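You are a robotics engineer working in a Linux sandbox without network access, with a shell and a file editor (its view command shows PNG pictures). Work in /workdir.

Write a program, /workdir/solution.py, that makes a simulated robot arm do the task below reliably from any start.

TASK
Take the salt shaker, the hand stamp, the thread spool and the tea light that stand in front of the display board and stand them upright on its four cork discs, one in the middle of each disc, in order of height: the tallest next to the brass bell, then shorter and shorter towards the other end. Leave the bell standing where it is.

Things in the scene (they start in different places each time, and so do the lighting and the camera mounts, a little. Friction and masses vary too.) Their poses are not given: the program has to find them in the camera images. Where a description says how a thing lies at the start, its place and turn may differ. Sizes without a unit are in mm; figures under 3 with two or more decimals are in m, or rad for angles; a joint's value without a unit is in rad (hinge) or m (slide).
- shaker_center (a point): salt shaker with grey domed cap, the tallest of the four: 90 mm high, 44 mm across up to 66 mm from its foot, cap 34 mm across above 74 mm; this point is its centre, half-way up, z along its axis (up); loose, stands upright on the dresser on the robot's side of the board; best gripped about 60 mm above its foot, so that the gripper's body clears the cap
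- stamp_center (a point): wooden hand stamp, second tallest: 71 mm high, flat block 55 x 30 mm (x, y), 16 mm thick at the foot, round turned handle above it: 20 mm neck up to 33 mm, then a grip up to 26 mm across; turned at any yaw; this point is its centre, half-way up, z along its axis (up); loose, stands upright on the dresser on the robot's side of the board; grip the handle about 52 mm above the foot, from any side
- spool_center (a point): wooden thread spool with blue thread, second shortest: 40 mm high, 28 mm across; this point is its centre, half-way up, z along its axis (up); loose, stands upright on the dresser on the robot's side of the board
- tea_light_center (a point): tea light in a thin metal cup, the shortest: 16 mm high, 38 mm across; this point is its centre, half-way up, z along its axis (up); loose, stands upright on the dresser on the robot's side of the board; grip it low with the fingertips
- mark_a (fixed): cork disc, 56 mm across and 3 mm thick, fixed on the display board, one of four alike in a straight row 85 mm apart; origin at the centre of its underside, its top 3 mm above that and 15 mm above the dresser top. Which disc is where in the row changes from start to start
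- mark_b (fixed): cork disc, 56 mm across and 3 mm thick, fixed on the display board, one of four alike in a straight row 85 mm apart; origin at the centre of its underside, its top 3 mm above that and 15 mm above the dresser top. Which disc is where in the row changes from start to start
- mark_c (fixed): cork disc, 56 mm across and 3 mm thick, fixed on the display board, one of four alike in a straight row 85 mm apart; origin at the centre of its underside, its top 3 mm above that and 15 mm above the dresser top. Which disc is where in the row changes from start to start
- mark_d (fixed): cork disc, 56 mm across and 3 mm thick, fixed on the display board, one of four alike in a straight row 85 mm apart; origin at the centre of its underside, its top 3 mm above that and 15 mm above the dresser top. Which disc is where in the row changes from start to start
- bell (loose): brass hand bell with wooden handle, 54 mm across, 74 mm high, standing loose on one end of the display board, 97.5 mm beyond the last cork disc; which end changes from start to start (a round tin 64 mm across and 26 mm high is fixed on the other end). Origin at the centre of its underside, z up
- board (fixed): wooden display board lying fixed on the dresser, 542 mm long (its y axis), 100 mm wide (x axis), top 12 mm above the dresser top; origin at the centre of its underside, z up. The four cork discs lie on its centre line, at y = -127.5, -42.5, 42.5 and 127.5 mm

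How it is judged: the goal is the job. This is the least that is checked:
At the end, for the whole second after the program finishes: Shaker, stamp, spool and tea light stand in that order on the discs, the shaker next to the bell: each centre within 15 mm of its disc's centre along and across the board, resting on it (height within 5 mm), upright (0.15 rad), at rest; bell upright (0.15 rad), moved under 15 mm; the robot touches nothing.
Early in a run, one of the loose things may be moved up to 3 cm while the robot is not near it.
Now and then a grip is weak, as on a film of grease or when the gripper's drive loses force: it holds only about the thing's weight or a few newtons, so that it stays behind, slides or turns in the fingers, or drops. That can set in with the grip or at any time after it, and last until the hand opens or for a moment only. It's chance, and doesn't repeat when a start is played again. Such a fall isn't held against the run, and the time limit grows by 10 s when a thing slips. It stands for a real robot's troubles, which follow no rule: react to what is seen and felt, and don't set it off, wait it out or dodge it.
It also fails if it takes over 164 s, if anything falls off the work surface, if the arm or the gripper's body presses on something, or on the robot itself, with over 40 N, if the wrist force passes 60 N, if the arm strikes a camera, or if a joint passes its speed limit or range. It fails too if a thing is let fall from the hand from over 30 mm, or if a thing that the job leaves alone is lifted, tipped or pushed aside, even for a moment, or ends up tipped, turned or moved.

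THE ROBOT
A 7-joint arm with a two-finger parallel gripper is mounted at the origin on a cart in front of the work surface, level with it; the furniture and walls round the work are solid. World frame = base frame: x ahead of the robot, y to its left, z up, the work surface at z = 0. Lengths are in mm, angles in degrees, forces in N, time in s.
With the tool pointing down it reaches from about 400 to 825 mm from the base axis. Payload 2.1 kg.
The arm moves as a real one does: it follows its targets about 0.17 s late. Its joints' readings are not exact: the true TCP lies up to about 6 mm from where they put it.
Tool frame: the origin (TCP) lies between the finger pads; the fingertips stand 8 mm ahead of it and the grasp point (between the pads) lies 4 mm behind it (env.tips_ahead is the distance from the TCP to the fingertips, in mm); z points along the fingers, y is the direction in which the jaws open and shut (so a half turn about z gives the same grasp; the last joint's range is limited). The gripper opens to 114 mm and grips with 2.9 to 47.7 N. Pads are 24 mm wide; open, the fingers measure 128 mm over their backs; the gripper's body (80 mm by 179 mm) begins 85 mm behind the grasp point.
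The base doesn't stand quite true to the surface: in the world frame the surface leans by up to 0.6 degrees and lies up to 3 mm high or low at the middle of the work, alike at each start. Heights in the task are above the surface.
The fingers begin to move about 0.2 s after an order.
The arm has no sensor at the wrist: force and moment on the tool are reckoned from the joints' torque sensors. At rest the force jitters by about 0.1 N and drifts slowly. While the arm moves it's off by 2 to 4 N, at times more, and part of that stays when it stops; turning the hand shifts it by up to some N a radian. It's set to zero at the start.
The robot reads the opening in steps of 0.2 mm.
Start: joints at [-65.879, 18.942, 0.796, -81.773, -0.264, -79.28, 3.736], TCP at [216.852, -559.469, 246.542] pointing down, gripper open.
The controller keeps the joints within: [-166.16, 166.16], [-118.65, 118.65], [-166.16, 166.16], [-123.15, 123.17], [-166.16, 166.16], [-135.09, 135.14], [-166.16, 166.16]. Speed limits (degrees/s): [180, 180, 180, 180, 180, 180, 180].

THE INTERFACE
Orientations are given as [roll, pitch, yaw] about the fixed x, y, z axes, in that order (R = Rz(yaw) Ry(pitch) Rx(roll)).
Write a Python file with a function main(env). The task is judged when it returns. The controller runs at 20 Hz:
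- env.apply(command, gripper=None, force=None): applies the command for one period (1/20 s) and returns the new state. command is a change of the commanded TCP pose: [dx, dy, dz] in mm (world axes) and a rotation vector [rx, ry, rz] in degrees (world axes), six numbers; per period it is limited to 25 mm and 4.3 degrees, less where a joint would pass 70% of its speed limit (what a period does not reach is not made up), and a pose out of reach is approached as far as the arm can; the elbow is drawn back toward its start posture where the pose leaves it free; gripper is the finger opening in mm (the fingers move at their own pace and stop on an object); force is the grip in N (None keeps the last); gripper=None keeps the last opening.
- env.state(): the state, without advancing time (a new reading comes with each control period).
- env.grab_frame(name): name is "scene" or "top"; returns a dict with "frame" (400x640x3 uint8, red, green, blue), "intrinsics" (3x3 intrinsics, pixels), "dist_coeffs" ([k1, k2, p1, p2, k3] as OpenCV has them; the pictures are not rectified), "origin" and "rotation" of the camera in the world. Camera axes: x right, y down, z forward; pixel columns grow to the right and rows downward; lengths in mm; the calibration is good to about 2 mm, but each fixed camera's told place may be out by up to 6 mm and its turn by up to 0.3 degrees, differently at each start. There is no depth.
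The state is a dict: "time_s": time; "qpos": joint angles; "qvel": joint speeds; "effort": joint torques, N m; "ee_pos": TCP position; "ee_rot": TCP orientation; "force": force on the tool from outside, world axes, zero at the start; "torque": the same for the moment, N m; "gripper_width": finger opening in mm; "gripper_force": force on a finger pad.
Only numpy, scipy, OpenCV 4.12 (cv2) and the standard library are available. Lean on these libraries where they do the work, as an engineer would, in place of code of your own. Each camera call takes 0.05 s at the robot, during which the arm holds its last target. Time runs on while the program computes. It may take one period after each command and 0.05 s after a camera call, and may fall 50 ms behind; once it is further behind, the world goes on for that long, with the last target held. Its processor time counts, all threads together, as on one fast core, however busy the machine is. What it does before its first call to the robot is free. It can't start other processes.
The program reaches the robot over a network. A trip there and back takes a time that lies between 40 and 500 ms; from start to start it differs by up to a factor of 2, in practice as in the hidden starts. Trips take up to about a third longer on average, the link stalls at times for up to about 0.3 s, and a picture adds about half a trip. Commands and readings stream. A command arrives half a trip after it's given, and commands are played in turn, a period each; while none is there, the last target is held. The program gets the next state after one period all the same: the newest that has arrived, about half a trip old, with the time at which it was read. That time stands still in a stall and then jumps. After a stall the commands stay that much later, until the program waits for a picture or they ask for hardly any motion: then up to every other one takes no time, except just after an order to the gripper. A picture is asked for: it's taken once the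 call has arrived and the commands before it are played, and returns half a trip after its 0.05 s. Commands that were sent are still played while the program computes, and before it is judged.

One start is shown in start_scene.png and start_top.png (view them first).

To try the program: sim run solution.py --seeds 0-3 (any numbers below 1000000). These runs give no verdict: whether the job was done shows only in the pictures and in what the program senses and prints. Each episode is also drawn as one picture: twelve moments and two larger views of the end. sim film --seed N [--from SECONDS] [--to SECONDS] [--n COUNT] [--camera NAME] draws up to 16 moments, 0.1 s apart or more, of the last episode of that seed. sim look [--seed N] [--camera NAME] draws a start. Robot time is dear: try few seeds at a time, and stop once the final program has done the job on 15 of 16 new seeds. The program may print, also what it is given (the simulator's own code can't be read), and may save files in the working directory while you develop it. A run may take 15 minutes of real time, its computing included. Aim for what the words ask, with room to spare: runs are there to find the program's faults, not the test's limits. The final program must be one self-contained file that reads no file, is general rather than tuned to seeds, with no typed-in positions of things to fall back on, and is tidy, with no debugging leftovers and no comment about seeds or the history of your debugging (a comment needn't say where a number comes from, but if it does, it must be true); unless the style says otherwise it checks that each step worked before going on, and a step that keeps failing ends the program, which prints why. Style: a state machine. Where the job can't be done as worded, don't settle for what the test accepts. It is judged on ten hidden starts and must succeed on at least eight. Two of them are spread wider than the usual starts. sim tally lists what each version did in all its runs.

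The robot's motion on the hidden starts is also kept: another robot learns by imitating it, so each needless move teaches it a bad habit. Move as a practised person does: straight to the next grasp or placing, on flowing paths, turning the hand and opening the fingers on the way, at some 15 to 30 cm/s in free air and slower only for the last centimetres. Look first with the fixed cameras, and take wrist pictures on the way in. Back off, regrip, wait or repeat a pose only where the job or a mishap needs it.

View /workdir/start_scene.png

View /workdir/start_top.png

```bash
cd /workdir; ls -la; sim --help; sim run --help; sim look --help; sim film --help; nproc; python3 -c "import cv2,scipy,numpy;print(cv2.__version__,scipy.__version__,numpy.__version__)"
```

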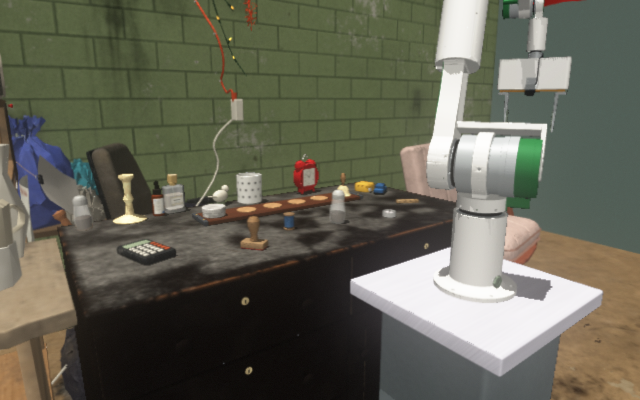

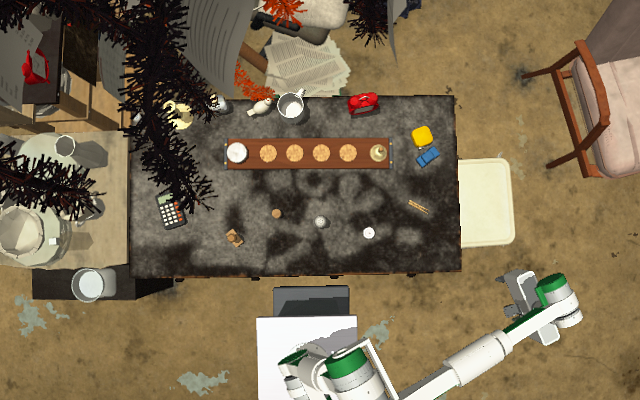

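```text
total 740
drwxr-xr-x  3 agent agent   4096 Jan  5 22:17 .
drwxr-xr-x 23 root  root    4096 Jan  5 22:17 ..
drwxr-xr-x  2 agent agent   4096 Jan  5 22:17 pics
-rw-r--r--  1 agent agent 312567 Jan  1  1970 start_scene.png
-rw-r--r--  1 agent agent 426386 Jan  1  1970 start_top.png
usage: sim [-h] {run,look,film,tally} ...

positional arguments:
  {run,look,film,tally}

options:
  -h, --help            show this help message and exit
usage: sim run [-h] [--seeds SEEDS] [--film] program

positional arguments:
  program

options:
  -h, --help     show this help message and exit
  --seeds SEEDS
  --film
usage: sim look [-h] [--seed SEED] [--camera CAMERA]

options:
  -h, --help       show this help message and exit
  --seed SEED
  --camera CAMERA
usage: sim film [-h] [--seed SEED] [--from START] [--to STOP] [--n N]
                [--camera CAMERA]

options:
  -h, --help       show this help message and exit
  --seed SEED
  --from START
  --to STOP
  --n N
  --camera CAMERA
4
4.12.0 1.16.1 2.3.5
```

```bash
cd /workdir; mkdir -p data; cat > cap.py <<'E'
import numpy as np, pickle, time, os
def main(env):
    s=env.state(); print(s, env.tips_ahead, [a for a in dir(env) if not a.startswith('_')])
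    out={'state':s}
    for n in ['top','scene']:
        out[n]=env.grab_frame(n); print(n,{k:v for k,v in out[n].items() if k!='frame'}, env.state()['time_s'])
    for n in ['top','scene']:
        out[n+'2']=env.grab_frame(n)
    fn='data/cap_%d.pkl'%(int(out['top']['frame'].astype(np.int64).sum()))
    pickle.dump(out,open(fn,'wb')); print('FILE',fn)
E
time sim run cap.py --seeds 0-3; ls data pics; sim look --seed 5; sim tally
```

```text
seed 0: ran (2.42 s)
  peaks (forces smoothed over 0.04 s; joint_speed as a share of its limit): {'wrist_N': 0.18, 'joint_speed': 0.0}
  printed:
    {'time_s': 0.0, 'qpos': array([-6.59106796e+01,  1.91785083e+01,  9.91012008e-01, -8.20168301e+01,
           -1.14518243e-02, -7.92738573e+01,  3.72888783e+00]), 'qvel': array([-0.44645506,  0.09911893, -0.15466523, -0.2121912 ,  0.02393797,
            0.38687878,  0.02955007]), 'effort': array([  0.20890802, -19.18479912,  -0.75287915,  10.05562455,
            -0.37111685,  -0.30045248,   0.02817936]), 'ee_pos': array([ 219.00258043, -556.99449155,  241.92868298]), 'ee_rot': array([-179.71668422,    0.48597137,  -68.69884279]), 'force': array([0., 0., 0.]), 'torque': array([-0.00172107, -0.00111325, -0.00258876]), 'gripper_force': 0.0, 'gripper_width': 113.62799999999999} 8.0 ['Unreachable', 'apply', 'grab_frame', 'state', 'tips_ahead']
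    top {'intrinsics': array([[489.42184738,   0.        , 315.35367909],
           [  0.        , 489.42184738, 201.76820119],
           [  0.        ,   0.        ,   1.        ]]), 'dist_coeffs': array([-0.13272271,  0.        ,  0.        ,  0.        ,  0.        ]), 'origin': array([ 417.16060797,  -11.2840036 , 1532.4236463 ]), 'rotation': array([-1.76138766e+02, -7.26693958e-02, -8.98459770e+01])} 0.2
    scene {'intrinsics': array([[411.19494324,   0.        , 319.05683436],
           [  0.        , 411.19494324, 194.61963519],
           [  0.        ,   0.        ,   1.        ]]), 'dist_coeffs': array([-0.03260058,  0.        ,  0.        ,  0.        ,  0.        ]), 'origin': array([-395.84242078,  608.96380185,  320.57872431]), 'rotation': array([-103.67796689,    1.43087245, -127.05489179])} 0.4833
    FILE data/cap_83709092.pkl
seed 1: ran (2.14 s)
  peaks (forces smoothed over 0.04 s; joint_speed as a share of its limit): {'wrist_N': 0.18, 'joint_speed': 0.0}
  printed:
    {'time_s': 0.0, 'qpos': array([-6.59100347e+01,  1.91790993e+01,  9.90112590e-01, -8.20174721e+01,
           -1.12696383e-02, -7.92721514e+01,  3.72761307e+00]), 'qvel': array([-0.41377115,  0.18212435,  0.2717598 , -0.01883482,  0.05199405,
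            0.21722379,  0.0935838 ]), 'effort': array([  0.21065247, -19.17181876,  -0.74663901,  10.07107623,
            -0.35955411,  -0.2954671 ,   0.02797612]), 'ee_pos': array([ 219.00359323, -556.99880839,  241.91787977]), 'ee_rot': array([-179.7167498 ,    0.48549119,  -68.69781428]), 'force': array([0., 0., 0.]), 'torque': array([ 0.00255461, -0.00584484,  0.00172925]), 'gripper_force': 0.0, 'gripper_width': 113.62799999999999} 8.0 ['Unreachable', 'apply', 'grab_frame', 'state', 'tips_ahead']
    top {'intrinsics': array([[489.42184738,   0.        , 315.35367909],
           [  0.        , 489.42184738, 201.76820119],
           [  0.        ,   0.        ,   1.        ]]), 'dist_coeffs': array([-0.13272271,  0.        ,  0.        ,  0.        ,  0.        ]), 'origin': array([ 416.91770339,  -21.97397319, 1527.93939965]), 'rotation': array([-177.39079847,   -0.25274022,  -91.1047809 ])} 0.1583
    scene {'intrinsics': array([[411.19494324,   0.        , 319.05683436],
           [  0.        , 411.19494324, 194.61963519],
           [  0.        ,   0.        ,   1.        ]]), 'dist_coeffs': array([-0.03260058,  0.        ,  0.        ,  0.        ,  0.        ]), 'origin': array([-379.66006936,  627.3482721 ,  323.18139839]), 'rotation': array([-103.88616844,    0.17633848, -125.3443344 ])} 0.3667
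    FILE data/cap_83186481.pkl
seed 2: ran (2.33 s)
  peaks (forces smoothed over 0.04 s; joint_speed as a share of its limit): {'wrist_N': 0.18, 'joint_speed': 0.0}
  printed:
    {'time_s': 0.0, 'qpos': array([-6.59091666e+01,  1.91791214e+01,  9.90527386e-01, -8.20168903e+01,
           -1.19713110e-02, -7.92716340e+01,  3.72804288e+00]), 'qvel': array([-0.08361899,  0.27130122,  0.16438407, -0.37513535,  0.02440274,
            0.10317983,  0.02449404]), 'effort': array([ 2.08673846e-01, -1.91837333e+01, -7.66039201e-01,  1.00554830e+01,
           -3.67560744e-01, -2.99571516e-01,  1.41390370e-02]), 'ee_pos': array([ 219.01543149, -557.00280571,  241.92228346]), 'ee_rot': array([-179.71723384,    0.48437963,  -68.69685825]), 'force': array([0., 0., 0.]), 'torque': array([ 0.00064337,  0.00335651, -0.00182808]), 'gripper_force': 0.0, 'gripper_width': 113.62799999999999} 8.0 ['Unreachable', 'apply', 'grab_frame', 'state', 'tips_ahead']
    top {'intrinsics': array([[489.42184738,   0.        , 315.35367909],
           [  0.        , 489.42184738, 201.76820119],
           [  0.        ,   0.        ,   1.        ]]), 'dist_coeffs': array([-0.13272271,  0.        ,  0.        ,  0.        ,  0.        ]), 'origin': array([ 403.31294241,  -29.50256636, 1556.86564173]), 'rotation': array([-176.26349147,    0.27807376,  -91.6860072 ])} 0.1917
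    scene {'intrinsics': array([[411.19494324,   0.        , 319.05683436],
           [  0.        , 411.19494324, 194.61963519],
           [  0.        ,   0.        ,   1.        ]]), 'dist_coeffs': array([-0.03260058,  0.        ,  0.        ,  0.        ,  0.        ]), 'origin': array([-400.47066905,  608.66263323,  329.190676  ]), 'rotation': array([-104.18721306,   -0.22542744, -125.95853038])} 0.4417
    FILE data/cap_81044972.pkl
seed 3: ran (2.16 s)
  peaks (forces smoothed over 0.04 s; joint_speed as a share of its limit): {'wrist_N': 0.18, 'joint_speed': 0.0}
  printed:
    {'time_s': 0.0, 'qpos': array([-6.59097921e+01,  1.91790053e+01,  9.89883229e-01, -8.20169636e+01,
           -1.04016256e-02, -7.92724913e+01,  3.72824625e+00]), 'qvel': array([-0.20028693,  0.31541313, -0.01366784, -0.32309571, -0.08388233,
           -0.08842536, -0.00465309]), 'effort': array([  0.2218523 , -19.1781902 ,  -0.75926229,  10.04362861,
            -0.36789821,  -0.29203738,   0.03068518]), 'ee_pos': array([ 219.00891826, -556.99783391,  241.92239823]), 'ee_rot': array([-179.71596524,    0.48528471,  -68.69858436]), 'force': array([0., 0., 0.]), 'torque': array([-0.00170021, -0.00236359, -0.00361435]), 'gripper_force': 0.0, 'gripper_width': 113.62799999999999} 8.0 ['Unreachable', 'apply', 'grab_frame', 'state', 'tips_ahead']
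    top {'intrinsics': array([[489.42184738,   0.        , 315.35367909],
           [  0.        , 489.42184738, 201.76820119],
           [  0.        ,   0.        ,   1.        ]]), 'dist_coeffs': array([-0.13272271,  0.        ,  0.        ,  0.        ,  0.        ]), 'origin': array([ 418.54142247,  -29.92797481, 1551.71745536]), 'rotation': array([-1.77003102e+02,  1.51949673e-01, -9.07173142e+01])} 0.1667
    scene {'intrinsics': array([[411.19494324,   0.        , 319.05683436],
           [  0.        , 411.19494324, 194.61963519],
           [  0.        ,   0.        ,   1.        ]]), 'dist_coeffs': array([-0.03260058,  0.        ,  0.        ,  0.        ,  0.        ]), 'origin': array([-390.89957514,  620.3381743 ,  333.41550358]), 'rotation': array([-103.54727856,   -1.4874489 , -125.07856625])} 0.3833
    FILE data/cap_81283495.pkl
4 run
data:
cap_81044972.pkl
cap_81283495.pkl
cap_83186481.pkl
cap_83709092.pkl

pics:
picture: /workdir/pics/look_1.png
version 1, cap.py: 4 runs, on seeds 0-3; peak wrist force 0 N, highest fall 0 mm, largest shift of a thing to be left alone 0 mm
The program as it stands hasn't run.

real	0m7.859s
user	0m0.018s
sys	0m0.004s
```

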